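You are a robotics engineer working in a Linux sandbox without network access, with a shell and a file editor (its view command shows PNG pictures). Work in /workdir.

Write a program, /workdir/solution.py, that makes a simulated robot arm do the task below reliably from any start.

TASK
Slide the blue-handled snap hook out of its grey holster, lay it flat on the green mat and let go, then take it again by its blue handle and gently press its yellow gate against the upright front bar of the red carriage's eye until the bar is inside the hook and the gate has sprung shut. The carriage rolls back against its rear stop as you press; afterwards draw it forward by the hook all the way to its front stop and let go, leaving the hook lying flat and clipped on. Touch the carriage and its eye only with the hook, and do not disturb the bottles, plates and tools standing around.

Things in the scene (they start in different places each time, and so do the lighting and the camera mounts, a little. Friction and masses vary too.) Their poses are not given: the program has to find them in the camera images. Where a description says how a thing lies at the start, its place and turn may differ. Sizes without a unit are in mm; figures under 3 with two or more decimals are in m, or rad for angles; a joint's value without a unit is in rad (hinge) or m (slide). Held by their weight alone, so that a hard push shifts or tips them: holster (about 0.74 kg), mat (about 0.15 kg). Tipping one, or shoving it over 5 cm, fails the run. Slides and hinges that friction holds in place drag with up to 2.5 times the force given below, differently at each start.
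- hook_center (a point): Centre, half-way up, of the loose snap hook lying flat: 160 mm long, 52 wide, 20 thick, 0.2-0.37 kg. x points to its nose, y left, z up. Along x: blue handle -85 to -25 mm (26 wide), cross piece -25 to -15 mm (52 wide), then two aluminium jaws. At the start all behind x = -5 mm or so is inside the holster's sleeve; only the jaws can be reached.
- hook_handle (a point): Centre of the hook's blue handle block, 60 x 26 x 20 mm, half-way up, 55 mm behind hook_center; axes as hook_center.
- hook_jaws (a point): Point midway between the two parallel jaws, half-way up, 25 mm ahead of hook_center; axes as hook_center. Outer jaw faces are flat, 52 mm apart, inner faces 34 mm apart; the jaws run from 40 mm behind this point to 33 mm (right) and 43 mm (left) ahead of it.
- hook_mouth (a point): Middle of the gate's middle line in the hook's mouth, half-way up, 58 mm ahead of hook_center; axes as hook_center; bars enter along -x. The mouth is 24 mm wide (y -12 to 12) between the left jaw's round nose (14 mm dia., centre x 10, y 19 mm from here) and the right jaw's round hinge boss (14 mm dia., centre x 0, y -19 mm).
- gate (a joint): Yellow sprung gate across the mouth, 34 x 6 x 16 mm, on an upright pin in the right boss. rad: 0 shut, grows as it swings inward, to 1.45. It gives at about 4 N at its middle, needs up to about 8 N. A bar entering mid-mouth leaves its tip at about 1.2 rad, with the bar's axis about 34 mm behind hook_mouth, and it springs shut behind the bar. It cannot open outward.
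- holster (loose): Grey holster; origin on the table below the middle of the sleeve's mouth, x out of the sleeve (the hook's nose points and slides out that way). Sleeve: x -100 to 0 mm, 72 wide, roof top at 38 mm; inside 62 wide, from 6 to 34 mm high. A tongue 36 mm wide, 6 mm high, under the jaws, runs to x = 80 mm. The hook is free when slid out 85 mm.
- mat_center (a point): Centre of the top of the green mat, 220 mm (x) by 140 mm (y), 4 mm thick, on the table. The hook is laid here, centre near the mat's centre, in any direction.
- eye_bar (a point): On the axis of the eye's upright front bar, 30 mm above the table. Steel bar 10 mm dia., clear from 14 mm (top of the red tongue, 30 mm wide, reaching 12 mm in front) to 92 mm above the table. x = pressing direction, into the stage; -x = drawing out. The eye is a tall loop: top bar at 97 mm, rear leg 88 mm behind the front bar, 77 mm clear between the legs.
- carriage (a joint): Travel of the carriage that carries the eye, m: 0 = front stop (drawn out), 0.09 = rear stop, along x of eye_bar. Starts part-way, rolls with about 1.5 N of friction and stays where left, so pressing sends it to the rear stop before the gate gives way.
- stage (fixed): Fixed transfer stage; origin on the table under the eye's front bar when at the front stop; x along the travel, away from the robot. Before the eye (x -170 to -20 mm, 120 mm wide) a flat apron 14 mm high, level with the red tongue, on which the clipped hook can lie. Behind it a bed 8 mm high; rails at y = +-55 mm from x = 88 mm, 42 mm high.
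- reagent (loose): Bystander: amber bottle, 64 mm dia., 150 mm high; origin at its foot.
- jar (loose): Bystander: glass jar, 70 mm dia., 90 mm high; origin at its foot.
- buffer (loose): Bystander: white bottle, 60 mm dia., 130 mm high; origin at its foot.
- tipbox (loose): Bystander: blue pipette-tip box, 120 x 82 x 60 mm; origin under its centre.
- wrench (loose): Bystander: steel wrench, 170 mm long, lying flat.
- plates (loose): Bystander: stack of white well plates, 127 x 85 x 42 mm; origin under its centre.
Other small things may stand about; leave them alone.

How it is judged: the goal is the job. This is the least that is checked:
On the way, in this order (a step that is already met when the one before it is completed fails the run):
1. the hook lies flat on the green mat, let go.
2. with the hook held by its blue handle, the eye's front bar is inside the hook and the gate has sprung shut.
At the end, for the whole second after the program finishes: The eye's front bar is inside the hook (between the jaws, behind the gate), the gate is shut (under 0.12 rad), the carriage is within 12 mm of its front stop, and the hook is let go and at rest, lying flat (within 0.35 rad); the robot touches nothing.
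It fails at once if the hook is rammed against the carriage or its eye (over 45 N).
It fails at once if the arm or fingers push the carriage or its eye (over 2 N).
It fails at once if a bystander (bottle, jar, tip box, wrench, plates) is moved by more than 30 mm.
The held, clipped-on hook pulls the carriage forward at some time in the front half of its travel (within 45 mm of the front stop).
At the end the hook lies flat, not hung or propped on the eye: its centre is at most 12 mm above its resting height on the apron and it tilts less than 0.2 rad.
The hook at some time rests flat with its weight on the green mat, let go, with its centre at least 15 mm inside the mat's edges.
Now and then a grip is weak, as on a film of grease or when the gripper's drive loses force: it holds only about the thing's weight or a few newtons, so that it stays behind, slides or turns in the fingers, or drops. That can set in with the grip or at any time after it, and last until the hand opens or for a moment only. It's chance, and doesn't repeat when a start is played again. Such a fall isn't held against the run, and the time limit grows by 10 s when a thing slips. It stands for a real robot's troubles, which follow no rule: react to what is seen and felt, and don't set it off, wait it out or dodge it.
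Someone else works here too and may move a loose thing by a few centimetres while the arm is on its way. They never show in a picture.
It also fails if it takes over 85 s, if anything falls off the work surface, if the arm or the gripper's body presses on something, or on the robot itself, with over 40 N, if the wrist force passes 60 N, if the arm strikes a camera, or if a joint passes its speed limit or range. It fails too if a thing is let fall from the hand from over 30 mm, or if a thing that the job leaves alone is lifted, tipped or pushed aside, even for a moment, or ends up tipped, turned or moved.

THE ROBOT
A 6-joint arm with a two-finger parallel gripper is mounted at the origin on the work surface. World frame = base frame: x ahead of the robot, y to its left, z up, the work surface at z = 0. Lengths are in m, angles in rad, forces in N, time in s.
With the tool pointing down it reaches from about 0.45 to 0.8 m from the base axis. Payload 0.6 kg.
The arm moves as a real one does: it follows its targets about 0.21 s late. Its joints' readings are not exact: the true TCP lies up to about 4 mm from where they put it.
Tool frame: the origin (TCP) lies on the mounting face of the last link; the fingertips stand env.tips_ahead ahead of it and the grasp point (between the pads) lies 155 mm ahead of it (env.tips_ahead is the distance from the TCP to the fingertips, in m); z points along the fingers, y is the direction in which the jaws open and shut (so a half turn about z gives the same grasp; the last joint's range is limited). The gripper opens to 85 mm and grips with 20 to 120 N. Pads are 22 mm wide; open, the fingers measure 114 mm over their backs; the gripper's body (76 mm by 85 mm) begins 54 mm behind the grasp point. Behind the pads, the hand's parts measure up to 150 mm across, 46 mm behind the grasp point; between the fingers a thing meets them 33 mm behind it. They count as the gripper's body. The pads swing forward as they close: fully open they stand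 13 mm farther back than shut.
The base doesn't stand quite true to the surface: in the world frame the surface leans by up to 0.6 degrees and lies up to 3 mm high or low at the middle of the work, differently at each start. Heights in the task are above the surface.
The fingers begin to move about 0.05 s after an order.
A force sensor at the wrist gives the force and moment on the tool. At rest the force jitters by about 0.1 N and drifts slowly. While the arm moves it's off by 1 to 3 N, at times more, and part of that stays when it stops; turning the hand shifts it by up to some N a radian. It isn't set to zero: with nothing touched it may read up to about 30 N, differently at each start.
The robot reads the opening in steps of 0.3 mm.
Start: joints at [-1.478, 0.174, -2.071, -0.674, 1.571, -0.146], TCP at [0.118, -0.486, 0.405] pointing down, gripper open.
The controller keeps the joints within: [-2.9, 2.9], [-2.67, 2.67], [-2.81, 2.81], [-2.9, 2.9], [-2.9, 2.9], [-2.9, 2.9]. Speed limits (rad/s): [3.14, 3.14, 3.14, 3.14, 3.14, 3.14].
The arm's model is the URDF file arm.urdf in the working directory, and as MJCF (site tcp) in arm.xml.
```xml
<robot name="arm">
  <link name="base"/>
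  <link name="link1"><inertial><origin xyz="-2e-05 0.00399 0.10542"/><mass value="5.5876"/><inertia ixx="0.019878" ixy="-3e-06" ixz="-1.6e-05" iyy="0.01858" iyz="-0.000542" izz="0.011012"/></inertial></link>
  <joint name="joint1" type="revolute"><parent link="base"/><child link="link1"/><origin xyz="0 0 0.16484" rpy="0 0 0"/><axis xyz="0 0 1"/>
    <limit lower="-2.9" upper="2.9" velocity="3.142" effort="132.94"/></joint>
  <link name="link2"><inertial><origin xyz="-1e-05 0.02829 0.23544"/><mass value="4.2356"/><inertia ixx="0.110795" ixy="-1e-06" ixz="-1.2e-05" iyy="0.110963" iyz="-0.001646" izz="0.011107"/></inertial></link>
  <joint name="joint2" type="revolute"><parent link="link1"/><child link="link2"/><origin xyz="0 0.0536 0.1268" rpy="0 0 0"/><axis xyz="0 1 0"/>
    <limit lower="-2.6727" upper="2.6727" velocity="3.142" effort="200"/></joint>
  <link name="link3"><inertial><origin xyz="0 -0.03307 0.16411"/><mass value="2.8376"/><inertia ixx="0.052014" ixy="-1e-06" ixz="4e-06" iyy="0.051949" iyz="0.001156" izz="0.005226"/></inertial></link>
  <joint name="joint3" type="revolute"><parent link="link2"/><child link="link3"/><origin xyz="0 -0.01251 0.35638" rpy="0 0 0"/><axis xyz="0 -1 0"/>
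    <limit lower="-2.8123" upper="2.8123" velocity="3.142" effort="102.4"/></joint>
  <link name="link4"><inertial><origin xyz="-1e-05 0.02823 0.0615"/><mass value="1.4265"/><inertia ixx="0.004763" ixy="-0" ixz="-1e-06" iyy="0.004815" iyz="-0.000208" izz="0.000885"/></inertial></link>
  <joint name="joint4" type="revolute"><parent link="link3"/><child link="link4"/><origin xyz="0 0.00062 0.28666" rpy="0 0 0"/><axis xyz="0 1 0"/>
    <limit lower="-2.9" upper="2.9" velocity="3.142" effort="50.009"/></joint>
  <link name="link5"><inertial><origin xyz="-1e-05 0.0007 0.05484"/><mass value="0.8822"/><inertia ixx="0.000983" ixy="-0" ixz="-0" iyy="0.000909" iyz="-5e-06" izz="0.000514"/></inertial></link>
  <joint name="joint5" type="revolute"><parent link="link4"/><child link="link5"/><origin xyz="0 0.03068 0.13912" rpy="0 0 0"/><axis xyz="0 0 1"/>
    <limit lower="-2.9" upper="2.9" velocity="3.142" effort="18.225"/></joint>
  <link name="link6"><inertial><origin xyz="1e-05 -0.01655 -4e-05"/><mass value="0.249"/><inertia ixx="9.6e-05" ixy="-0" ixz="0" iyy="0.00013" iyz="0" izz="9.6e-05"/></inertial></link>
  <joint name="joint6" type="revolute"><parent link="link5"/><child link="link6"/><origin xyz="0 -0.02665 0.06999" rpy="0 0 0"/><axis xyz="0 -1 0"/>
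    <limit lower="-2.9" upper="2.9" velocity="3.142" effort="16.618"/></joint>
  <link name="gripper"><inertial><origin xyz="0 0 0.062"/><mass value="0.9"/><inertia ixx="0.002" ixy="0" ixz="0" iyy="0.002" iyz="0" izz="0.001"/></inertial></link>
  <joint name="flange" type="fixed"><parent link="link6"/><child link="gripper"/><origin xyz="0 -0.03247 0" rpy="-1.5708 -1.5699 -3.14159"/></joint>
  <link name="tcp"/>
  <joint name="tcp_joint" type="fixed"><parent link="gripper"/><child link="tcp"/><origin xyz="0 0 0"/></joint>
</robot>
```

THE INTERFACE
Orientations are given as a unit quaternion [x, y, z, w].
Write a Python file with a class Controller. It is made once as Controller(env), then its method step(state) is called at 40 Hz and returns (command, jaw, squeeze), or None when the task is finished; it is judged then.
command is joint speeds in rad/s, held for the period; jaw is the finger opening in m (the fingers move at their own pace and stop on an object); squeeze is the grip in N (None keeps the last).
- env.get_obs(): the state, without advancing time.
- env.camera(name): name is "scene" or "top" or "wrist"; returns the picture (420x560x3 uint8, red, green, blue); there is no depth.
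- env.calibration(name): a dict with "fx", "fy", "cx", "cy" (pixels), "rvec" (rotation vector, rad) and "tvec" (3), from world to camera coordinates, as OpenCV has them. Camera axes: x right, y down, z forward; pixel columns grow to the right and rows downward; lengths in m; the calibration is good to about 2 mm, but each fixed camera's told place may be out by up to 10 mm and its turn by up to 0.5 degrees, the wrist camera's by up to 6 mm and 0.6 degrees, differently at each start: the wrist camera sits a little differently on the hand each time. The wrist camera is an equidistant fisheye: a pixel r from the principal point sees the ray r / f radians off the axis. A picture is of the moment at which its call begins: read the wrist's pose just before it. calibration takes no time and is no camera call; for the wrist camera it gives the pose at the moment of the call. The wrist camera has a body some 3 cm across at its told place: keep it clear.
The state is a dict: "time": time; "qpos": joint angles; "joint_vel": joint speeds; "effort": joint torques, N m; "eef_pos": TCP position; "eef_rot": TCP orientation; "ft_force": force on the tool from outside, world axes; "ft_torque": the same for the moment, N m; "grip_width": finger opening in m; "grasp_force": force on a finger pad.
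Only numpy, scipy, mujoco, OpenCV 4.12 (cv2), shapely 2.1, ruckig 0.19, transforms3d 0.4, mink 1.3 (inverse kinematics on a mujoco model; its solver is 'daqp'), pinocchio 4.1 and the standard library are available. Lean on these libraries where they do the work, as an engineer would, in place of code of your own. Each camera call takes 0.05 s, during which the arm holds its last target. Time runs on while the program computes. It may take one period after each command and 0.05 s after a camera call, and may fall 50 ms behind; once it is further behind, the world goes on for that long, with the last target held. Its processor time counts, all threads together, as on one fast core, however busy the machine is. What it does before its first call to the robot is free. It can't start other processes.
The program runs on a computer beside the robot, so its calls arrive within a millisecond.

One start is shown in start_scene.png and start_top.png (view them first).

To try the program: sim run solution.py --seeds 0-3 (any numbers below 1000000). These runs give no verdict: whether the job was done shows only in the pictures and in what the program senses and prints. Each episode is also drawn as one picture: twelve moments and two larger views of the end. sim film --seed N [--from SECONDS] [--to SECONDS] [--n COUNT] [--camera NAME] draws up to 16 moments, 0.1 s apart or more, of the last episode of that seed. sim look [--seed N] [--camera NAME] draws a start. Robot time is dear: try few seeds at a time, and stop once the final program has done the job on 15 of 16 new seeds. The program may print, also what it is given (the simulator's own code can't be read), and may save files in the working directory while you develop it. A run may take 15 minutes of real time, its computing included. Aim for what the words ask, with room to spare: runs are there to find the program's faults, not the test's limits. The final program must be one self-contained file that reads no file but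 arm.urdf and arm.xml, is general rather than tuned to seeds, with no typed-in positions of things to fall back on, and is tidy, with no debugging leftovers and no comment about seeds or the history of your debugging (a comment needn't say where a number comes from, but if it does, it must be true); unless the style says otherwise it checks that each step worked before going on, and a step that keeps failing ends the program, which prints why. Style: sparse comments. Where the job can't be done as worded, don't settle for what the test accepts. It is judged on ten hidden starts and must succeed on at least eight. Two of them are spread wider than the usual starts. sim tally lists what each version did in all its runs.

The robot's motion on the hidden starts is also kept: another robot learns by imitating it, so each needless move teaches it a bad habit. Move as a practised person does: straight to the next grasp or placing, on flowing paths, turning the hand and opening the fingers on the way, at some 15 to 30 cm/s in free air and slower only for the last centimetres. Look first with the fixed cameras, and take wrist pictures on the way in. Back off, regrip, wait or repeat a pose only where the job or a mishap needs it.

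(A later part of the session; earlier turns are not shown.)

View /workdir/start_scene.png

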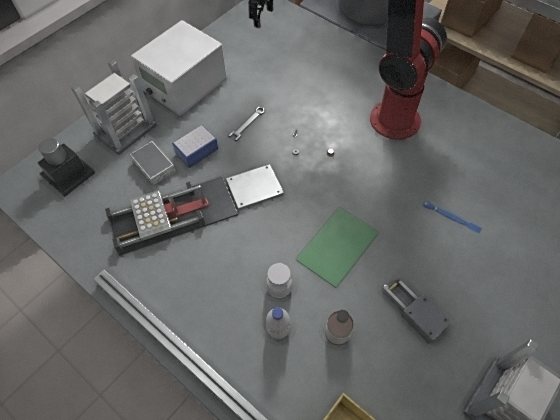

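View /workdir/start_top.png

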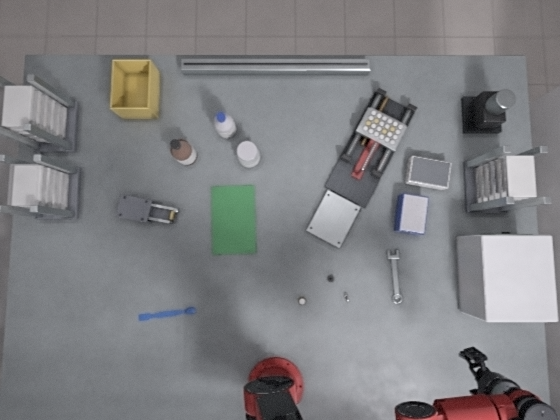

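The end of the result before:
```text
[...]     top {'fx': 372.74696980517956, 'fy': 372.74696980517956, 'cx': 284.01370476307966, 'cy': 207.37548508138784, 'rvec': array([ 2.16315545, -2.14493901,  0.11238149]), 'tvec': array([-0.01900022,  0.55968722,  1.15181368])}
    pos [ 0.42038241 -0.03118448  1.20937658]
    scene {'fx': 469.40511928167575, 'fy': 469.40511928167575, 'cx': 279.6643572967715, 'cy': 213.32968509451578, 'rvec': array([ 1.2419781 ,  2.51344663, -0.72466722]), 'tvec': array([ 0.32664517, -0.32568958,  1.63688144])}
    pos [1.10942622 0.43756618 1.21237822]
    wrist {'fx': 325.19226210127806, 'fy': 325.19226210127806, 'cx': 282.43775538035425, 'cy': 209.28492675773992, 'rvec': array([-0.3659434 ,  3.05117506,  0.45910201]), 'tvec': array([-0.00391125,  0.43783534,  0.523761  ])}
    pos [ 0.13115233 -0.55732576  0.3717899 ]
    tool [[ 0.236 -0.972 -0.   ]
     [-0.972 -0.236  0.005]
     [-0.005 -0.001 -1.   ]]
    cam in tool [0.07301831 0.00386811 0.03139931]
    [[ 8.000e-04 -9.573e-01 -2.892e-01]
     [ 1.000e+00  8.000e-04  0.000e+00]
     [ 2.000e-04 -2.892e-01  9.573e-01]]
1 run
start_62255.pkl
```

```bash
cd /workdir; mkdir -p looks; for s in $(seq 7 36); do p=$(sim look --seed $s --camera top | cut -d' ' -f2); cp $p looks/top_$s.png; done; for s in 1 2 3 4 5 6; do cp pics/look_$s.png looks/top_$s.png; done; cp start_top.png looks/top_0.png
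python3 -c "
import cv2,numpy as np,pickle
I=[cv2.imread(f'looks/top_{i}.png')[60:340,70:450] for i in range(7,37)]
for i,a in enumerate(I): cv2.putText(a,str(i+7),(5,270),0,.6,(0,255,255))
cv2.imwrite('m.png',np.vstack([np.hstack(I[i:i+5]) for i in range(0,30,5)]))
d=pickle.load(open('data/start_62255.pkl','rb'))
cv2.imwrite('z.png',np.vstack([cv2.resize(d['top'][0][80:290,150:420,::-1],None,fx=4,fy=4,interpolation=cv2.INTER_CUBIC),cv2.resize(d['scene'][0][150:390,110:380,::-1],None,fx=4,fy=4,interpolation=cv2.INTER_CUBIC)]))
"
```

View /workdir/m.png

View /workdir/z.png

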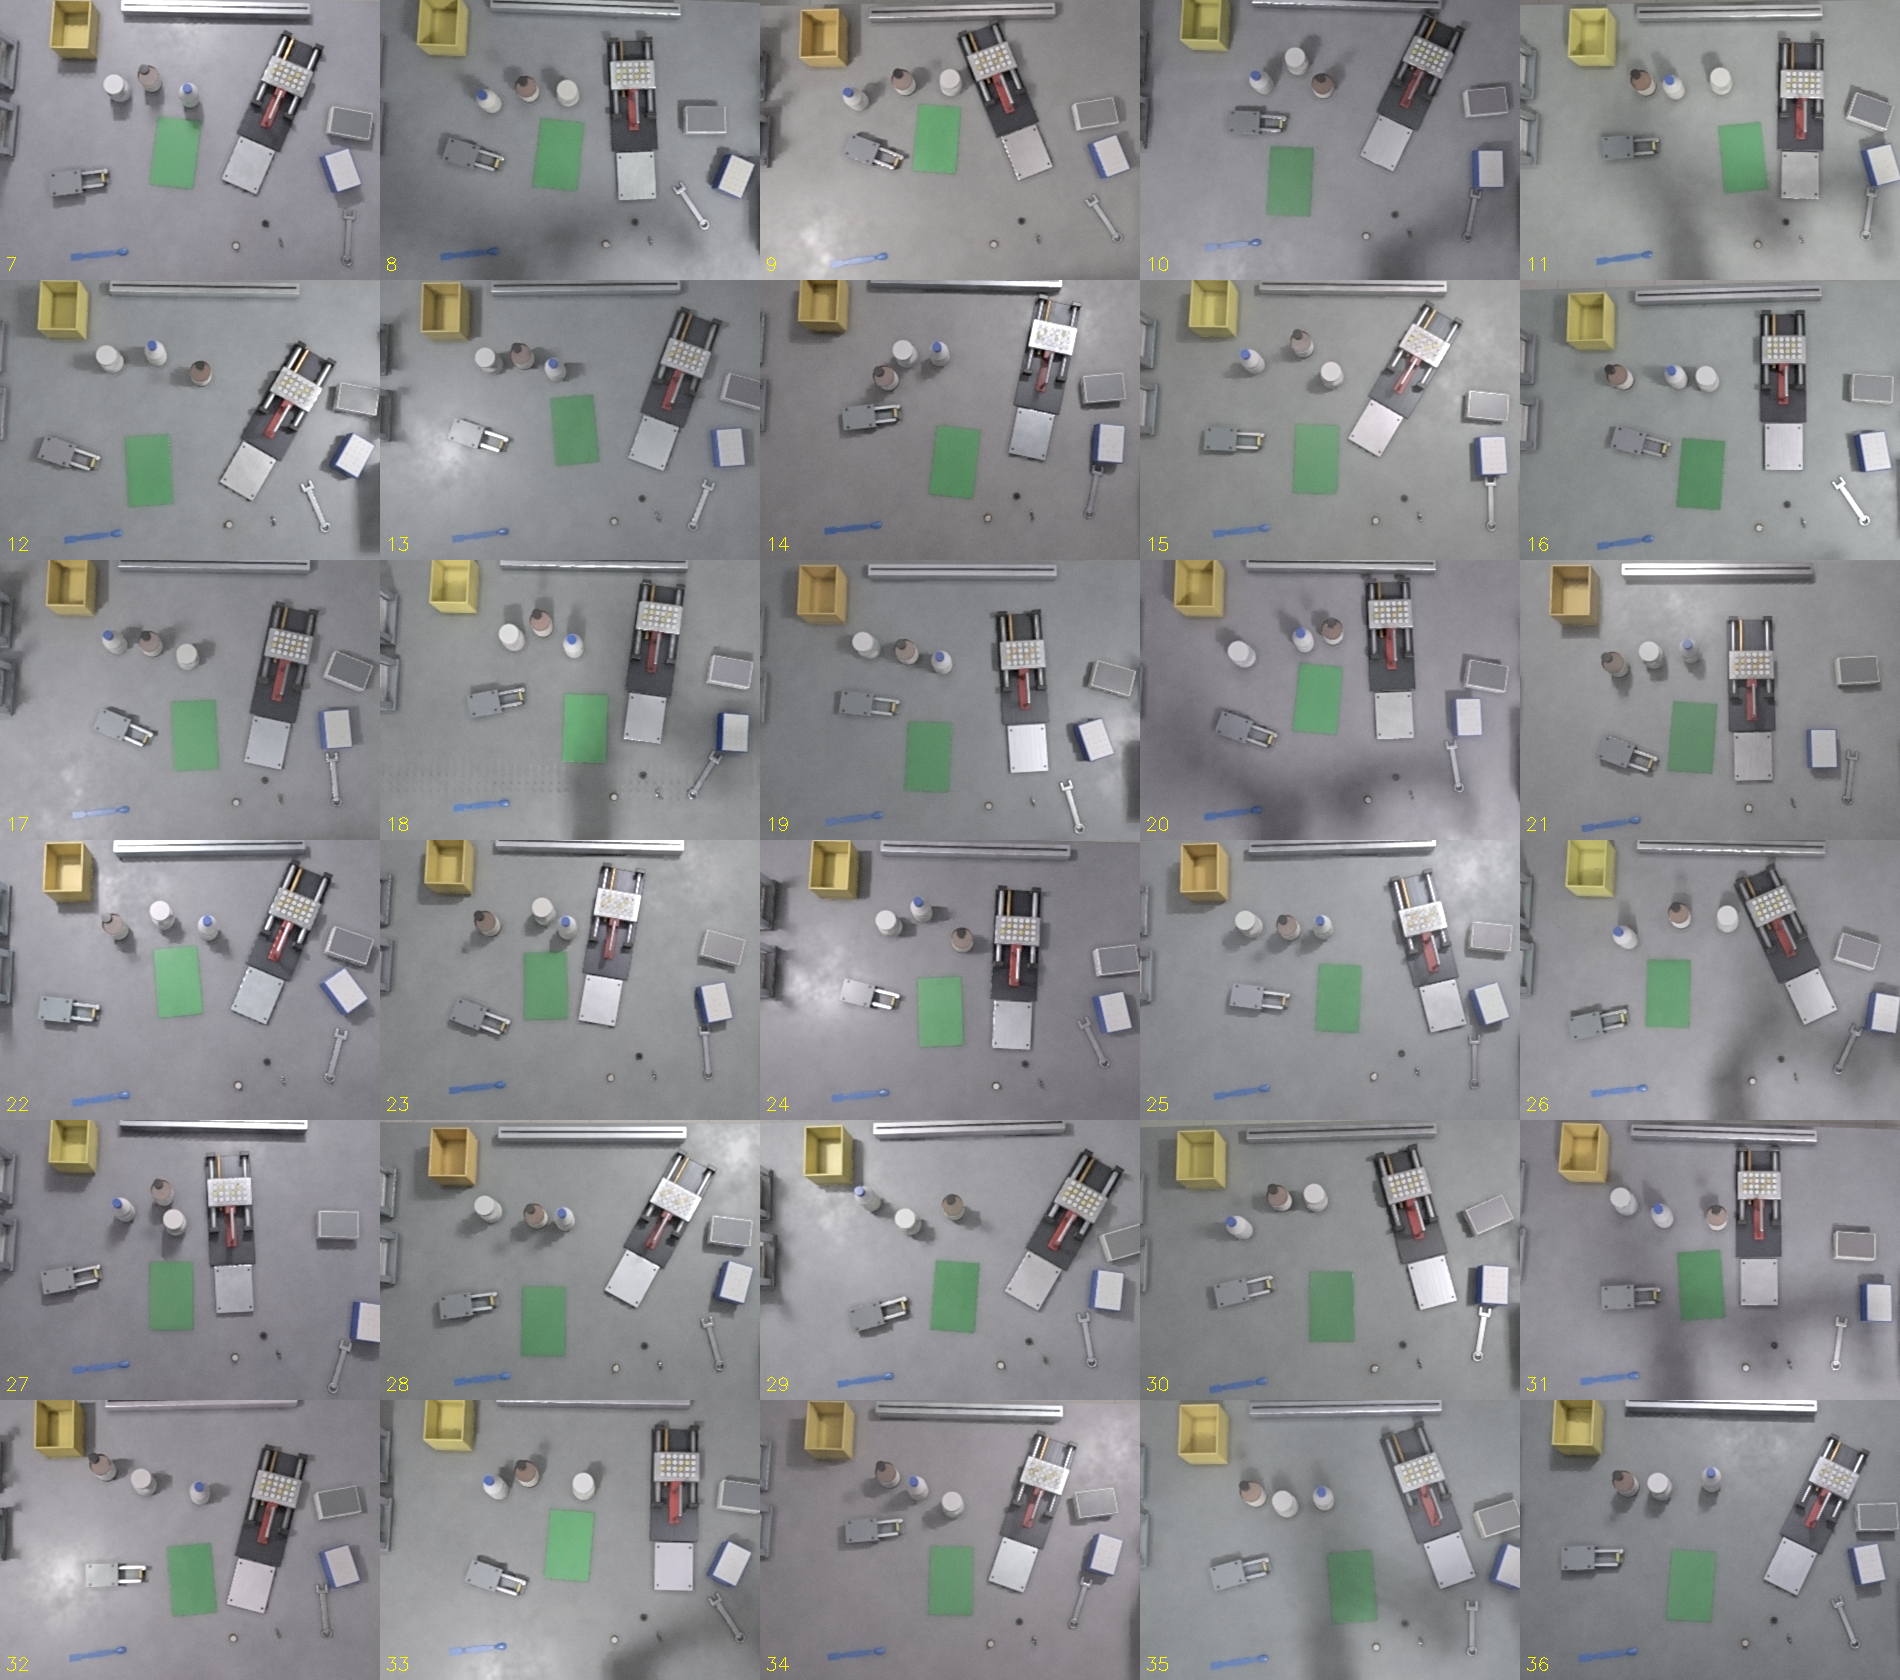

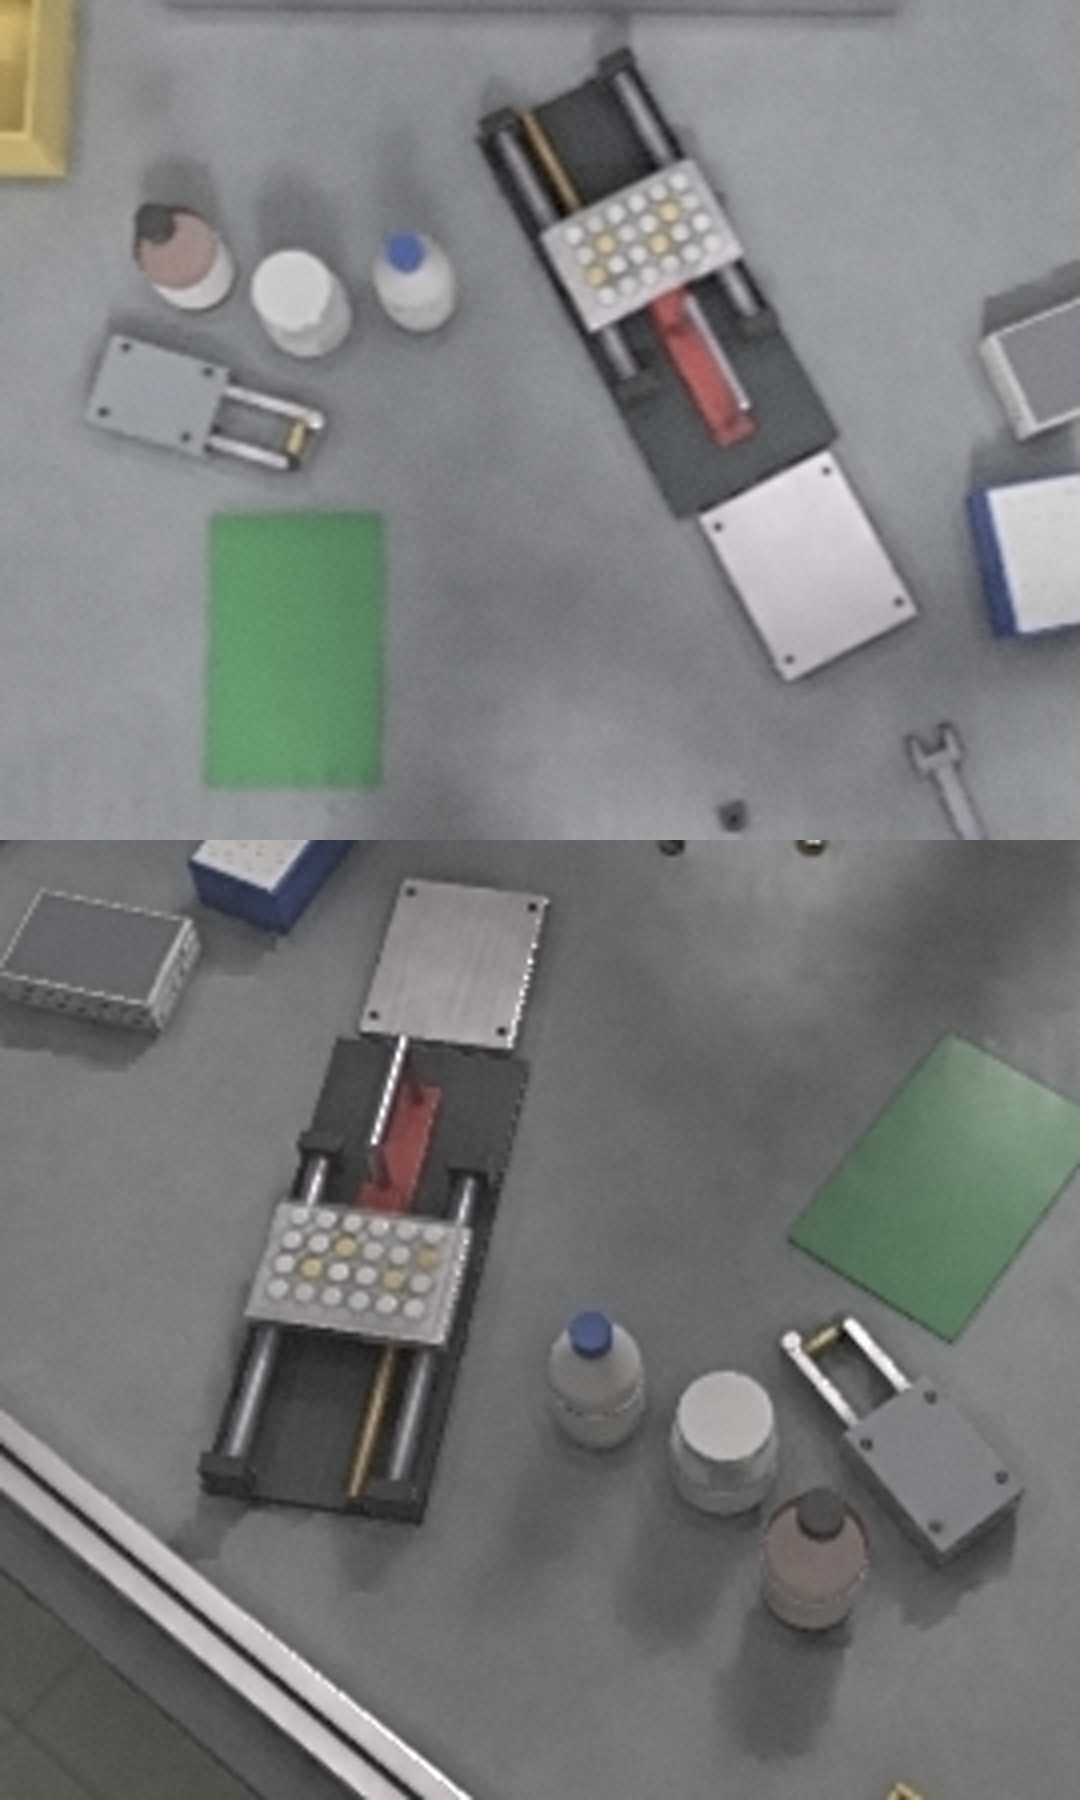

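```bash
cd /workdir; cat > t0.py <<'E'
import pickle,numpy as np
from scipy.spatial.transform import Rotation as R
d=pickle.load(open('data/start_62255.pkl','rb')); c=d['top'][1]
Rc=R.from_rotvec(c['rvec']).as_matrix(); p=-Rc.T@c['tvec']
def bp(U,V,z):
    u=150+(U+.5)/4-.5; v=80+(V+.5)/4-.5
    r=Rc.T@np.array([(u-c['cx'])/c['fx'],(v-c['cy'])/c['fy'],1]); return (p+r*(z-p[2])/r[2]).round(4)
for a in [(125,346,.038),(208,372,.038),(186,437,.038),(104,412,.038),(297,437,.024),(719,526,.014),(826,470,.014),(898,601,.014),(790,659,.014),(294,650,.004),(738,438,.014),(293,290,.09),(403,251,.13),(153,219,.15)]: print(a,bp(*a))
E
python3 t0.py
```

```text
(125, 346, 0.038) [0.6904 0.3189 0.038 ]
(208, 372, 0.038) [0.6695 0.2512 0.038 ]
(186, 437, 0.038) [0.6166 0.2669 0.038 ]
(104, 412, 0.038) [0.6364 0.3335 0.038 ]
(297, 437, 0.024) [0.6195 0.1806 0.024 ]
(719, 526, 0.014) [ 0.551  -0.1602  0.014 ]
(826, 470, 0.014) [ 0.5972 -0.2468  0.014 ]
(898, 601, 0.014) [ 0.4919 -0.3027  0.014 ]
(790, 659, 0.014) [ 0.445  -0.2161  0.014 ]
(294, 650, 0.004) [0.4488 0.1817 0.004 ]
(738, 438, 0.014) [ 0.6229 -0.1759  0.014 ]
(293, 290, 0.09) [0.7233 0.1751 0.09  ]
(403, 251, 0.13) [0.7427 0.0864 0.13  ]
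(153, 219, 0.15) [0.76   0.2688 0.15  ]
```

```bash
cd /workdir; cat > probe1.py <<'E'
import numpy as np, cv2, pickle, time, mujoco, mink, ruckig
from scipy.spatial.transform import Rotation as R
def tool_rot(yaw,pitch=0): return (R.from_euler('ZYX',[yaw,pitch,np.pi])).as_matrix()
class Controller:
    def __init__(s, env):
        s.env=env
        s.m=mujoco.MjModel.from_xml_path('arm.xml'); s.cfg=mink.Configuration(s.m)
        s.task=mink.FrameTask('tcp','site',1.,1.)
        o=env.get_obs(); s.q=o['qpos'].copy(); s.cfg.update(s.q)
        Rt=R.from_quat(o['eef_rot']).as_matrix()
        s.goal=np.r_[o['eef_pos']+Rt[:,2]*.155,np.arctan2(Rt[1,0],Rt[0,0])]
        s.segs=[]; s.t=0; s.jaw=.085; s.log=[]; s.pics=[]; s.g=s.run()
    def move(s,g,T):
        g=np.array(g,float); s.segs.append((s.t,T,g-s.goal)); s.goal=g
    def ref(s):
        x=s.goal.copy()
        for t0,T,d in s.segs:
            u=min(1,(s.t-t0)/T); x-=d*(1-u**3*(10-15*u+6*u*u))
        return x
    def snap(s,tag,n='wrist'):
        o=s.env.get_obs(); c=s.env.calibration(n); s.pics.append((tag,n,s.env.camera(n),c,o))
    def go(s,g,T,w=0,every=0,tag=''):
        s.move(g,T)
        for i in range(int((T+w)*40)):
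            if every and i%every==every-1: s.snap(tag)
            yield
    def run(s):
        s.snap('start','top'); s.snap('start','scene'); s.snap('start')
        y=np.radians(27.8); 
        yield from s.go([.5,-.24,.15,y],2.5,.8); s.snap('stage')
        yield from s.go([.5,-.24,.06,y],1,.8); s.snap('stage')
        s.jaw=.026
        yield from s.go([.56,-.21,.06,y],1,.8); s.snap('stage')
        yield from s.go([.5,-.24,.2,y],1)
        s.jaw=.07; y=np.radians(-107)
        yield from s.go([.629,.212,.2,y],3,.8); s.snap('hol')
        yield from s.go([.629,.212,.1,y],1,.8,8,'holm'); s.snap('hol')
        yield from s.go([.629,.212,.065,y],.6,.8); s.snap('hol')
        yield from s.go([.629,.212,.1,y],.6)
        s.jaw=0
        yield from s.go([.449,.18,.04,0],2,.8); s.snap('mat')
        f0=s.st['ft_force'][2]
        for i in range(150):
            s.goal[2]-=.01/40
            yield
            if s.st['ft_force'][2]-f0>3: break
        for i in range(20): yield
        yield from s.go([.449,.18,.08,0],.7,.3)
        s.jaw=.085
        yield from s.go([.36,.1,.08,0],1.5,.5); s.snap('mat')
    def step(s,st):
        s.st=st
        try: next(s.g)
        except StopIteration:
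            pickle.dump((s.log,s.pics),open('data/p1.pkl','wb')); return None
        s.t+=.025; x=s.ref(); Rt=tool_rot(x[3]); t0=time.process_time()
        s.task.set_target(mink.SE3.from_rotation_and_translation(mink.SO3.from_matrix(Rt),x[:3]-.155*Rt[:,2]))
        for i in range(2): s.cfg.integrate_inplace(mink.solve_ik(s.cfg,[s.task],1.,'daqp',damping=1e-6),1.)
        v=(s.cfg.q-s.q)/.025; s.q=s.cfg.q.copy()
        s.log.append((st,x,s.q.copy(),s.jaw,time.process_time()-t0))
        return v,s.jaw,40
E
sim run probe1.py --seeds 4-4; cat > t1.py <<'E'
import pickle,numpy as np,cv2
from scipy.spatial.transform import Rotation as R
np.set_printoptions(precision=4,suppress=True,linewidth=200)
log,pics=pickle.load(open('data/p1.pkl','rb'))
for i,(st,x,q,j,c) in enumerate(log):
    g=st['eef_pos']+R.from_quat(st['eef_rot']).as_matrix()[:,2]*.155
    if i%8==0 : print('%.3f'%st['time'],x[:3],((g-x[:3])*1e3).round(1),((st['qpos']-q)*1e3).round(0),(st['ft_force']-log[0][0]['ft_force']).round(1),'%.4f %.1f %.4f'%(st['grip_width'],st['grasp_force'],c))
W=[p[2][...,::-1] for p in pics if p[1]=='wrist']; print([p[0] for p in pics])
W=[W[i] for i in (1,2,3,4,7,-4,-3,-2,-1)]
cv2.imwrite('m.png',np.vstack([np.hstack(W[i:i+3]) for i in (0,3,6)]))
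E
python3 t1.py
```

View /workdir/m.png

```text
seed 4: ran (26.05 s)
  peaks (forces smoothed over 0.04 s; joint_speed as a share of its limit): {'wrist_N': 11.92, 'joint_speed': 0.62}
seed 4 drawn, picture: /workdir/pics/film_2_4.png
1 run
0.000 [ 0.1177 -0.4848  0.2486] [-0. -0.  0.] [-0.  1.  6. 10.  0.  0.] [0. 0. 0.] 0.0855 0.0 0.0023
0.350 [ 0.1201 -0.4833  0.2479] [-2.4 -2.6  1.8] [-5.  1.  8.  6. -0.  6.] [0.  0.1 0.2] 0.0849 0.0 0.0000
0.550 [ 0.132  -0.4756  0.2449] [-11.5  -8.4   4. ] [-25.   4.  20.  12.  -0.  29.] [-0.5  0.  -0.4] 0.0849 0.0 0.0000
0.750 [ 0.1572 -0.4595  0.2384] [-25.1 -17.4   7.7] [-57.   6.  38.  27.  -0.  63.] [-0.5  0.2  0.1] 0.0849 0.0 0.0000
0.950 [ 0.196  -0.4346  0.2284] [-39.7 -27.2  11.6] [-94.  -0.  50.  44.  -0.  97.] [ 0.3 -0.5 -0.8] 0.0849 0.0 0.0000
1.150 [ 0.2457 -0.4028  0.2156] [-52.1 -35.9  15.7] [-129.  -20.   45.   58.   -0.  122.] [ 0.3 -0.2  0.9] 0.0849 0.0 0.0000
1.350 [ 0.3017 -0.367   0.2011] [-59.8 -41.7  18.2] [-154.  -49.   21.   61.   -0.  137.] [ 1.2 -0.7 -0.3] 0.0849 0.0 0.0000
1.550 [ 0.3584 -0.3307  0.1865] [-61.7 -43.4  18.9] [-158.  -74.  -15.   51.   -0.  143.] [ 1.2 -1.2 -0.5] 0.0849 0.0 0.0000
1.750 [ 0.4101 -0.2976  0.1732] [-58.  -40.1  17.1] [-142.  -85.  -49.   31.    0.  140.] [ 2.7 -1.7 -0.2] 0.0849 0.0 0.0005
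1.950 [ 0.4519 -0.2708  0.1624] [-48.2 -33.4  14.5] [-112.  -80.  -65.    9.    0.  123.] [ 2.2 -0.4  0.9] 0.0849 0.0 0.0000
2.150 [ 0.4807 -0.2524  0.155 ] [-34.5 -23.7  10.6] [-75. -61. -60.  -4.   0.  94.] [2.5 0.9 0.1] 0.0849 0.0 0.0000
2.350 [ 0.4957 -0.2427  0.1511] [-19.3 -13.4   6.5] [-41. -36. -40.  -9.   0.  56.] [ 3.9  0.  -0.5] 0.0849 0.0 0.0000
2.550 [ 0.4999 -0.2401  0.15  ] [-6.6 -5.3  3.1] [-15. -14. -16.  -8.   0.  22.] [ 3.  -0.2 -0.2] 0.0849 0.0 0.0000
2.750 [ 0.5  -0.24  0.15] [-0.7 -1.7  1.6] [-3. -3. -4. -6.  0.  5.] [3.  0.2 0.1] 0.0849 0.0 0.0000
2.950 [ 0.5  -0.24  0.15] [ 0.5 -1.   1.3] [-1. -1. -1. -5.  0.  1.] [ 3.1  0.1 -0. ] 0.0849 0.0 0.0000
3.150 [ 0.5  -0.24  0.15] [ 0.8 -0.8  1.2] [-0. -0. -0. -5. -0.  0.] [ 3.  -0.   0.2] 0.0849 0.0 0.0000
3.350 [ 0.5  -0.24  0.15] [ 0.9 -0.7  1.2] [-0. -0.  0. -5.  0.  0.] [3.  0.3 0.3] 0.0849 0.0 0.0000
3.600 [ 0.5    -0.24    0.1486] [ 1.  -0.6  2.6] [ 0. -4.  1. -0. -0. -0.] [ 3.4 -0.2  0.1] 0.0849 0.0 0.0000
3.800 [ 0.5    -0.24    0.1322] [ 1.6 -1.  17.2] [  0. -40.  12.  46.  -0.  -0.] [ 2.9 -0.1  0.6] 0.0849 0.0 0.0000
4.000 [ 0.5    -0.24    0.1008] [ 1.6 -1.  33. ] [  0. -87.  15.  95.   0.  -0.] [ 2.7 -0.7  0. ] 0.0849 0.0 0.0000
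4.200 [ 0.5    -0.24    0.0718] [ 1.6 -1.  33.3] [  0. -92.   7.  94.   0.   0.] [ 3.5 -0.4 -0.1] 0.0849 0.0 0.0000
4.400 [ 0.5    -0.24    0.0603] [ 1.1 -0.7 16.7] [  0. -47.   1.  45.   0.  -0.] [ 2.9 -0.  -0.2] 0.0849 0.0 0.0000
4.600 [ 0.5  -0.24  0.06] [ 1.  -0.7  4.2] [  0. -10.   1.   7.  -0.  -0.] [ 2.9  0.2 -0.4] 0.0849 0.0 0.0000
4.800 [ 0.5  -0.24  0.06] [ 1.3 -0.8  2.2] [ 0. -2.  1. -3. -0. -0.] [ 3.  -0.4  0.2] 0.0849 0.0 0.0000
5.000 [ 0.5  -0.24  0.06] [ 1.2 -0.7  1.6] [ 0. -1.  0. -5. -0. -0.] [3.1 0.1 0.1] 0.0849 0.0 0.0007
5.200 [ 0.5  -0.24  0.06] [ 1.  -0.7  1.3] [ 0. -0.  0. -5. -0. -0.] [3.1 0.1 0.1] 0.0849 0.0 0.0000
5.450 [ 0.501  -0.2395  0.06  ] [ 0.1 -1.1  1.2] [-2. -1. -2. -7.  0. -2.] [ 3.1  0.2 -0.1] 0.0793 0.0 0.0003
5.650 [ 0.5119 -0.2341  0.06  ] [-9.7 -5.6  0.8] [-18.  -7. -28. -26.  -0. -18.] [ 2.9 -0.1 -0.3] 0.0511 0.0 0.0003
5.850 [ 0.5328 -0.2236  0.06  ] [-20.2 -11.1   0.9] [-35. -16. -58. -46.  -0. -35.] [ 2.3 -0.4 -0. ] 0.0261 0.0 0.0000
6.050 [ 0.5521 -0.2139  0.06  ] [-20.4 -11.2   0.9] [-34. -18. -61. -48.   0. -35.] [ 3.4 -0.1 -0.2] 0.0261 0.0 0.0000
6.250 [ 0.5598 -0.2101  0.06  ] [-9.9 -5.8  0.9] [-17. -10. -33. -28.   0. -18.] [3.  0.  0.2] 0.0261 0.0 0.0000
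6.450 [ 0.56 -0.21  0.06] [-1.5 -1.6  0.9] [ -4.  -2.  -7. -10.   0.  -4.] [ 3.2  0.1 -0.3] 0.0261 0.0 0.0004
6.650 [ 0.56 -0.21  0.06] [ 0.4 -0.9  1. ] [-1. -0. -2. -6.  0. -1.] [ 3.  -0.3  0.3] 0.0261 0.0 0.0000
6.850 [ 0.56 -0.21  0.06] [ 0.8 -0.7  1.1] [-0. -0. -0. -5.  0. -0.] [ 3.1 -0.1  0.1] 0.0261 0.0 0.0000
7.050 [ 0.56 -0.21  0.06] [ 1.  -0.6  1.1] [-0. -0. -0. -5.  0. -0.] [ 3.2 -0.2  0.2] 0.0261 0.0 0.0000
7.300 [ 0.559  -0.2105  0.0622] [ 2.  -0.  -1.1] [ 1.  7.  3. -9. -0.  1.] [ 3.4 -0.4  0.2] 0.0261 0.0 0.0000
7.500 [ 0.5481 -0.2159  0.0877] [ 11.1   5.6 -24. ] [ 17.  75.  32. -46.   0.  16.] [ 3.   0.2 -0.7] 0.0261 0.0 0.0000
7.700 [ 0.5272 -0.2264  0.1366] [ 22.1  10.5 -48.6] [  35.  151.   44. -110.    0.   34.] [ 4.1  0.4 -0.5] 0.0261 0.0 0.0000
7.900 [ 0.5079 -0.2361  0.1816] [ 23.6   9.9 -48.6] [  37.  150.   20. -135.   -0.   36.] [3.7 0.8 0.1] 0.0261 0.0 0.0000
8.100 [ 0.5002 -0.2399  0.1995] [ 13.5   4.2 -22.7] [ 20.  73.   2. -80.  -0.  20.] [ 2.6 -0.9  0.1] 0.0261 0.0 0.0000
8.300 [ 0.5001 -0.2397  0.2   ] [ 4.  -0.  -2.7] [  4.  14.   0. -23.  -0.   3.] [2.9 0.3 0.9] 0.0318 0.0 0.0000
8.500 [ 0.5014 -0.2351  0.2   ] [-0.  -4.4 -0.3] [ -7.   5.   2.  -7.  -0. -29.] [ 2.8  0.1 -0.2] 0.0615 0.0 0.0000
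8.700 [ 0.5052 -0.2217  0.2   ] [ -3.1 -14.    0.5] [-25.   5.   7.  -3.  -0. -91.] [ 3.  -0.4 -0.1] 0.0701 0.0 0.0000
8.900 [ 0.5122 -0.1971  0.2   ] [ -6.7 -25.7   0.3] [ -47.    7.   11.    1.   -0. -175.] [ 3.  -0.1  0.1] 0.0701 0.0 0.0000
9.100 [ 0.5225 -0.1612  0.2   ] [-10.1 -38.4   0.5] [ -71.    6.    9.    0.   -0. -265.] [ 3.  -0.9  0.9] 0.0701 0.0 0.0000
9.300 [ 0.5355 -0.1156  0.2   ] [-13.1 -49.8   0.5] [ -94.   -1.   -2.   -4.   -0. -347.] [ 2.8 -0.7  0.1] 0.0701 0.0 0.0000
9.500 [ 0.5505 -0.063   0.2   ] [-15.6 -58.2   0.8] [-110.  -14.  -23.  -13.   -0. -409.] [ 2.  -1.2 -0.2] 0.0701 0.0 0.0000
9.700 [ 0.5665 -0.0069  0.2   ] [-16.6 -63.1   1.1] [-117.  -29.  -48.  -24.   -0. -441.] [ 1.2 -1.3  0.6] 0.0701 0.0 0.0000
9.900 [0.5824 0.0486 0.2   ] [-16.6 -63.6   1. ] [-114.  -42.  -72.  -35.    0. -441.] [-0.7 -1.1  0.4] 0.0701 0.0 0.0000
10.100 [0.597  0.0998 0.2   ] [-15.6 -59.6   0.7] [-101.  -50.  -90.  -43.    0. -409.] [-0.1  0.  -0.6] 0.0701 0.0 0.0000
10.300 [0.6094 0.1432 0.2   ] [-13.5 -51.5   0.5] [ -83.  -52.  -96.  -47.    0. -350.] [ 0.3  0.3 -0.6] 0.0701 0.0 0.0000
10.500 [0.6188 0.1763 0.2   ] [-10.8 -40.4   0. ] [ -61.  -46.  -88.  -44.    0. -272.] [-0.7  0.  -0.7] 0.0701 0.0 0.0000
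10.700 [0.625 0.198 0.2  ] [ -7.6 -27.5  -0.3] [ -40.  -34.  -67.  -35.    0. -186.] [ 0.3  0.4 -0.3] 0.0701 0.0 0.0000
10.900 [0.6281 0.209  0.2   ] [ -4.4 -15.1  -0.6] [ -21.  -20.  -41.  -23.    0. -103.] [-0.8  1.   0. ] 0.0701 0.0 0.0003
11.100 [0.629  0.2119 0.2   ] [-1.8 -5.4 -0.7] [ -7.  -7. -18. -12.   0. -38.] [-0.4  1.4 -0.1] 0.0701 0.0 0.0000
11.300 [0.629 0.212 0.2  ] [ 0.2 -1.   0.4] [-2. -1. -4. -7.  0. -8.] [-0.5  1.   0. ] 0.0701 0.0 0.0000
11.500 [0.629 0.212 0.2  ] [ 0.9 -0.2  0.9] [-1. -0. -1. -5. -0. -1.] [-0.1  1.  -0.1] 0.0701 0.0 0.0000
11.700 [0.629 0.212 0.2  ] [1.  0.1 1.1] [-0. -0. -0. -5.  0. -0.] [-0.3  1.2 -0.4] 0.0701 0.0 0.0000
11.900 [0.629 0.212 0.2  ] [1.1 0.2 1.1] [-0. -0. -0. -5.  0. -0.] [-0.1  0.9 -0.2] 0.0701 0.0 0.0000
12.150 [0.629  0.212  0.1984] [1.1 0.3 2.7] [ 0. -3.  2. -1.  0. -0.] [-0.1  0.8 -0.2] 0.0701 0.0 0.0000
12.400 [0.629  0.212  0.1802] [ 1.7  0.4 18.3] [  0. -27.  20.  40.  -0.  -0.] [-0.   0.8  0.6] 0.0701 0.0 0.0000
12.650 [0.629  0.212  0.1453] [ 0.8  0.2 31.8] [  0. -56.  26.  79.   0.   0.] [0.1 1.2 0.1] 0.0701 0.0 0.0000
12.900 [0.629  0.212  0.1132] [ 0.7  0.2 30.1] [  0. -59.  16.  73.   0.   0.] [-0.4  0.6  0.1] 0.0701 0.0 0.0000
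13.150 [0.629  0.212  0.1004] [ 0.4  0.1 13.1] [  0. -27.   5.  30.   0.   0.] [-0.4  0.8 -0.8] 0.0701 0.0 0.0000
13.400 [0.629 0.212 0.1  ] [1.1 0.3 3.1] [ 0. -4.  1.  0. -0. -0.] [-0.4  1.  -0.1] 0.0701 0.0 0.0000
13.650 [0.629 0.212 0.1  ] [1.3 0.3 1.8] [ 0. -1.  0. -5. -0. -0.] [-0.2  1.2  0.1] 0.0701 0.0 0.0000
13.900 [0.629 0.212 0.1  ] [1.2 0.3 1.3] [ 0. -0.  0. -5.  0. -0.] [-0.1  1.3  0.1] 0.0701 0.0 0.0000
14.150 [0.629 0.212 0.1  ] [1.1 0.3 1.2] [ 0. -0.  0. -5. -0.  0.] [-0.1  1.1  0.2] 0.0701 0.0 0.0000
14.450 [0.629  0.212  0.0977] [1.1 0.3 3.4] [ 0. -5.  1.  0. -0. -0.] [-0.2  1.1  0.1] 0.0701 0.0 0.0004
14.650 [0.629  0.212  0.0798] [ 1.7  0.4 18.6] [  0. -37.   3.  32.   0.   0.] [-0.2  1.2  0.8] 0.0701 0.0 0.0000
14.850 [0.629  0.212  0.0656] [ 0.9  0.2 16.5] [  0. -35.  -0.  30.   0.  -0.] [-0.2  0.5 -0. ] 0.0701 0.0 0.0000
15.050 [0.629 0.212 0.065] [0.5 0.2 3.8] [ 0. -7. -1.  4.  0.  0.] [-0.1  0.5 -0.4] 0.0701 0.0 0.0000
15.250 [0.629 0.212 0.065] [1.  0.3 1.8] [ 0. -2. -0. -4.  0.  0.] [-0.1  1.  -0.1] 0.0701 0.0 0.0000
15.450 [0.629 0.212 0.065] [1.  0.2 1.3] [ 0. -1. -0. -5. -0.  0.] [-0.3  1.1  0.5] 0.0701 0.0 0.0000
15.650 [0.629 0.212 0.065] [1.  0.2 1.1] [-0. -0. -0. -5.  0.  0.] [-0.1  1.   0.2] 0.0701 0.0 0.0000
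15.900 [0.629  0.212  0.0673] [ 1.1  0.3 -1.1] [  0.   5.   0. -10.  -0.   0.] [-0.2  0.9  0.4] 0.0701 0.0 0.0000
16.100 [0.629  0.212  0.0852] [  0.4   0.1 -17.3] [  0.  39.  -0. -42.   0.  -0.] [-0.6  0.8 -0.9] 0.0701 0.0 0.0000
16.300 [0.629  0.212  0.0994] [  1.3   0.3 -14.6] [  0.  34.  -2. -42.   0.   0.] [-0.5  0.6 -0.2] 0.0701 0.0 0.0000
16.500 [0.6286 0.2119 0.0999] [ 2.1  0.5 -1.5] [  0.   8.   2. -14.   0.   4.] [-0.   1.3  0.5] 0.0642 0.0 0.0000
16.700 [0.623  0.2109 0.098 ] [6.8 1.3 2.6] [-0.  7. 25. 11.  0. 54.] [0.5 0.9 0.3] 0.0345 0.0 0.0000
16.900 [0.6079 0.2083 0.093 ] [16.   2.8  5.8] [ -1.  16.  66.  45.   0. 152.] [0.  1.  0.6] 0.0042 0.0 0.0000
17.100 [0.5831 0.2038 0.0847] [27.1  4.8  9.7] [ -2.  22. 109.  82.   0. 262.] [ 0.3  0.4 -0.1] 0.0000 0.0 0.0000
17.300 [0.5516 0.1982 0.0742] [35.7  6.4 12.7] [ -3.  20. 138. 112.  -0. 346.] [-0.1  0.8  0.2] 0.0000 0.0 0.0000
17.500 [0.5181 0.1923 0.063 ] [39.5  7.1 14. ] [ -3.  10. 145. 128.  -0. 382.] [0.6 0.2 0.6] 0.0000 0.0 0.0000
17.700 [0.4879 0.1869 0.053 ] [37.6  6.8 13.4] [ -3.  -4. 131. 127.   0. 358.] [ 1.3 -0.1  0.2] 0.0000 0.0 0.0005
17.900 [0.4653 0.1829 0.0454] [30.9  5.7 12.2] [ -3. -16. 101. 105.   0. 282.] [ 1.1  0.4 -0.6] 0.0000 0.0 0.0000
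18.100 [0.4528 0.1807 0.0413] [20.5  3.9  8.8] [ -2. -16.  62.  67.   0. 174.] [ 1.7 -1.1  0.3] 0.0000 0.0 0.0000
18.300 [0.4491 0.18   0.04  ] [10.5  2.1  5.7] [ -1. -10.  27.  25.   0.  70.] [ 1.5 -1.5 -1. ] 0.0000 0.0 0.0000
18.500 [0.449 0.18  0.04 ] [4.9 1.1 3.8] [-0. -5.  9.  2.  0. 15.] [ 2.  -0.7  0. ] 0.0000 0.0 0.0000
18.700 [0.449 0.18  0.04 ] [2.3 0.5 2. ] [-0. -1.  2. -4.  0.  3.] [ 1.8 -0.6  0. ] 0.0000 0.0 0.0000
18.900 [0.449 0.18  0.04 ] [1.5 0.4 1.4] [ 0. -0.  1. -5.  0.  0.] [ 2.  -0.8  0.3] 0.0000 0.0 0.0000
19.100 [0.449 0.18  0.04 ] [1.3 0.3 1.2] [ 0. -0.  0. -5.  0.  0.] [ 2.5 -0.8  0.5] 0.0000 0.0 0.0000
19.350 [0.449  0.18   0.0387] [1.1 0.3 2.4] [ 0. -5. -0. -1. -0.  0.] [ 2.3 -0.5  0.3] 0.0000 0.0 0.0000
19.550 [0.449  0.18   0.0367] [0.9 0.2 3.1] [ 0. -8. -1.  1.  0. -0.] [ 2.4 -0.3  0.1] 0.0000 0.0 0.0000
19.750 [0.449  0.18   0.0347] [0.6 0.2 3. ] [ 0. -8. -2.  2. -0. -0.] [ 2.1 -0.4  0.2] 0.0000 0.0 0.0000
19.950 [0.449  0.18   0.0327] [0.9 0.2 3.2] [ 0. -8. -2.  2.  0. -0.] [ 2.1 -0.2  0. ] 0.0000 0.0 0.0000
20.150 [0.449  0.18   0.0307] [1.1 0.3 3.3] [ 0. -8. -1.  2. -0. -0.] [ 2.2 -0.4  0.2] 0.0000 0.0 0.0003
20.350 [0.449  0.18   0.0287] [1.1 0.3 3.4] [ 0. -8. -1.  2.  0. -0.] [ 2.1 -0.6  0.3] 0.0000 0.0 0.0000
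20.550 [0.449  0.18   0.0267] [1.1 0.3 3.4] [ 0. -8. -1.  2. -0. -0.] [ 2.3 -1.   0.4] 0.0000 0.0 0.0000
20.750 [0.449  0.18   0.0247] [1.1 0.3 3.4] [ 0. -8. -1.  2.  0. -0.] [ 2.1 -0.6  0.1] 0.0000 0.0 0.0000
20.950 [0.449  0.18   0.0227] [1.2 0.3 3.4] [ 0. -8. -1.  2. -0.  0.] [ 1.8 -0.4  0.3] 0.0000 0.0 0.0000
21.150 [0.449  0.18   0.0207] [1.1 0.3 3.3] [ 0. -8. -1.  2. -0.  0.] [ 1.8 -0.6  0.7] 0.0000 0.0 0.0000
21.350 [0.449  0.18   0.0205] [2.3 0.6 3.2] [ 0. -4.  0. -6. -0.  0.] [-0.5 -1.3  9.4] 0.0000 4.6 0.0000
21.550 [0.449  0.18   0.0205] [2.8 0.7 3.2] [ 0. -3.  1. -8.  0. -0.] [-1.1 -1.2 11.4] 0.0000 5.6 0.0000
21.750 [0.449  0.18   0.0211] [2.9 0.7 2.6] [  0.  -0.   1. -11.  -0.   0.] [-1.4 -1.1 11.9] 0.0000 5.7 0.0000
21.950 [0.449  0.18   0.0387] [  2.5   0.6 -14.8] [ -0.  62.  12. -58.   0.   0.] [ 2.9 -0.2  0.8] 0.0000 0.2 0.0000
22.150 [0.449  0.18   0.0685] [  1.1   0.3 -29.7] [   0.  114.   11. -107.    0.    0.] [ 2.8 -0.3 -0.5] 0.0000 0.0 0.0000
22.350 [0.449 0.18  0.08 ] [  1.9   0.5 -14.8] [  0.  61.   3. -65.   0.   0.] [ 2.9 -0.5 -0.1] 0.0000 0.0 0.0000
22.550 [0.449 0.18  0.08 ] [ 1.5  0.4 -1.8] [  0.  12.   0. -18.  -0.   0.] [ 2.3 -0.7  0.2] 0.0000 0.0 0.0000
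22.750 [0.4489 0.1799 0.08  ] [1.  0.3 0.1] [ 0.  3.  0. -7. -0.  0.] [ 2.1 -0.5 -0.1] 0.0000 0.0 0.0004
22.950 [0.4449 0.1763 0.08  ] [4.5 3.8 0.6] [ 6.  4. 17.  9.  0.  5.] [ 2.7 -0.5 -0.2] 0.0282 0.0 0.0000
23.150 [0.4325 0.1651 0.08  ] [13.  11.5  1. ] [18.  9. 54. 40.  0. 17.] [ 2.4 -0.5  0.3] 0.0579 0.0 0.0000
23.350 [0.4128 0.1475 0.08  ] [21.5 18.5  1.2] [31. 10. 90. 74.  0. 31.] [2.9 0.1 0.2] 0.0843 0.0 0.0000
23.550 [0.3908 0.1277 0.08  ] [25.5 21.6  1.2] [ 41.   1. 105.  98.   0.  41.] [ 2.5 -0.1 -0.2] 0.0849 0.0 0.0000
23.750 [0.3726 0.1113 0.08  ] [23.2 19.   1.6] [ 40. -12.  94.  98.  -0.  40.] [ 2.2 -0.4  0. ] 0.0849 0.0 0.0000
23.950 [0.3624 0.1021 0.08  ] [15.9 12.   2.2] [ 28. -17.  60.  67.  -0.  28.] [ 2.3 -1.2 -0.1] 0.0849 0.0 0.0000
24.150 [0.36 0.1  0.08] [7.2 4.3 2.1] [10. -9. 22. 22. -0. 10.] [ 2.2 -0.7  0.2] 0.0849 0.0 0.0000
24.350 [0.36 0.1  0.08] [2.7 1.  1.5] [ 2. -2.  5.  1. -0.  2.] [ 2.2 -0.5 -0.2] 0.0849 0.0 0.0000
24.550 [0.36 0.1  0.08] [1.6 0.4 1.3] [ 1. -1.  1. -4.  0.  0.] [ 2.5 -0.5 -0.2] 0.0849 0.0 0.0000
['start', 'start', 'start', 'stage', 'stage', 'stage', 'hol', 'holm', 'holm', 'holm', 'holm', 'holm', 'holm', 'holm', 'holm', 'holm', 'hol', 'hol', 'mat', 'mat']
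```

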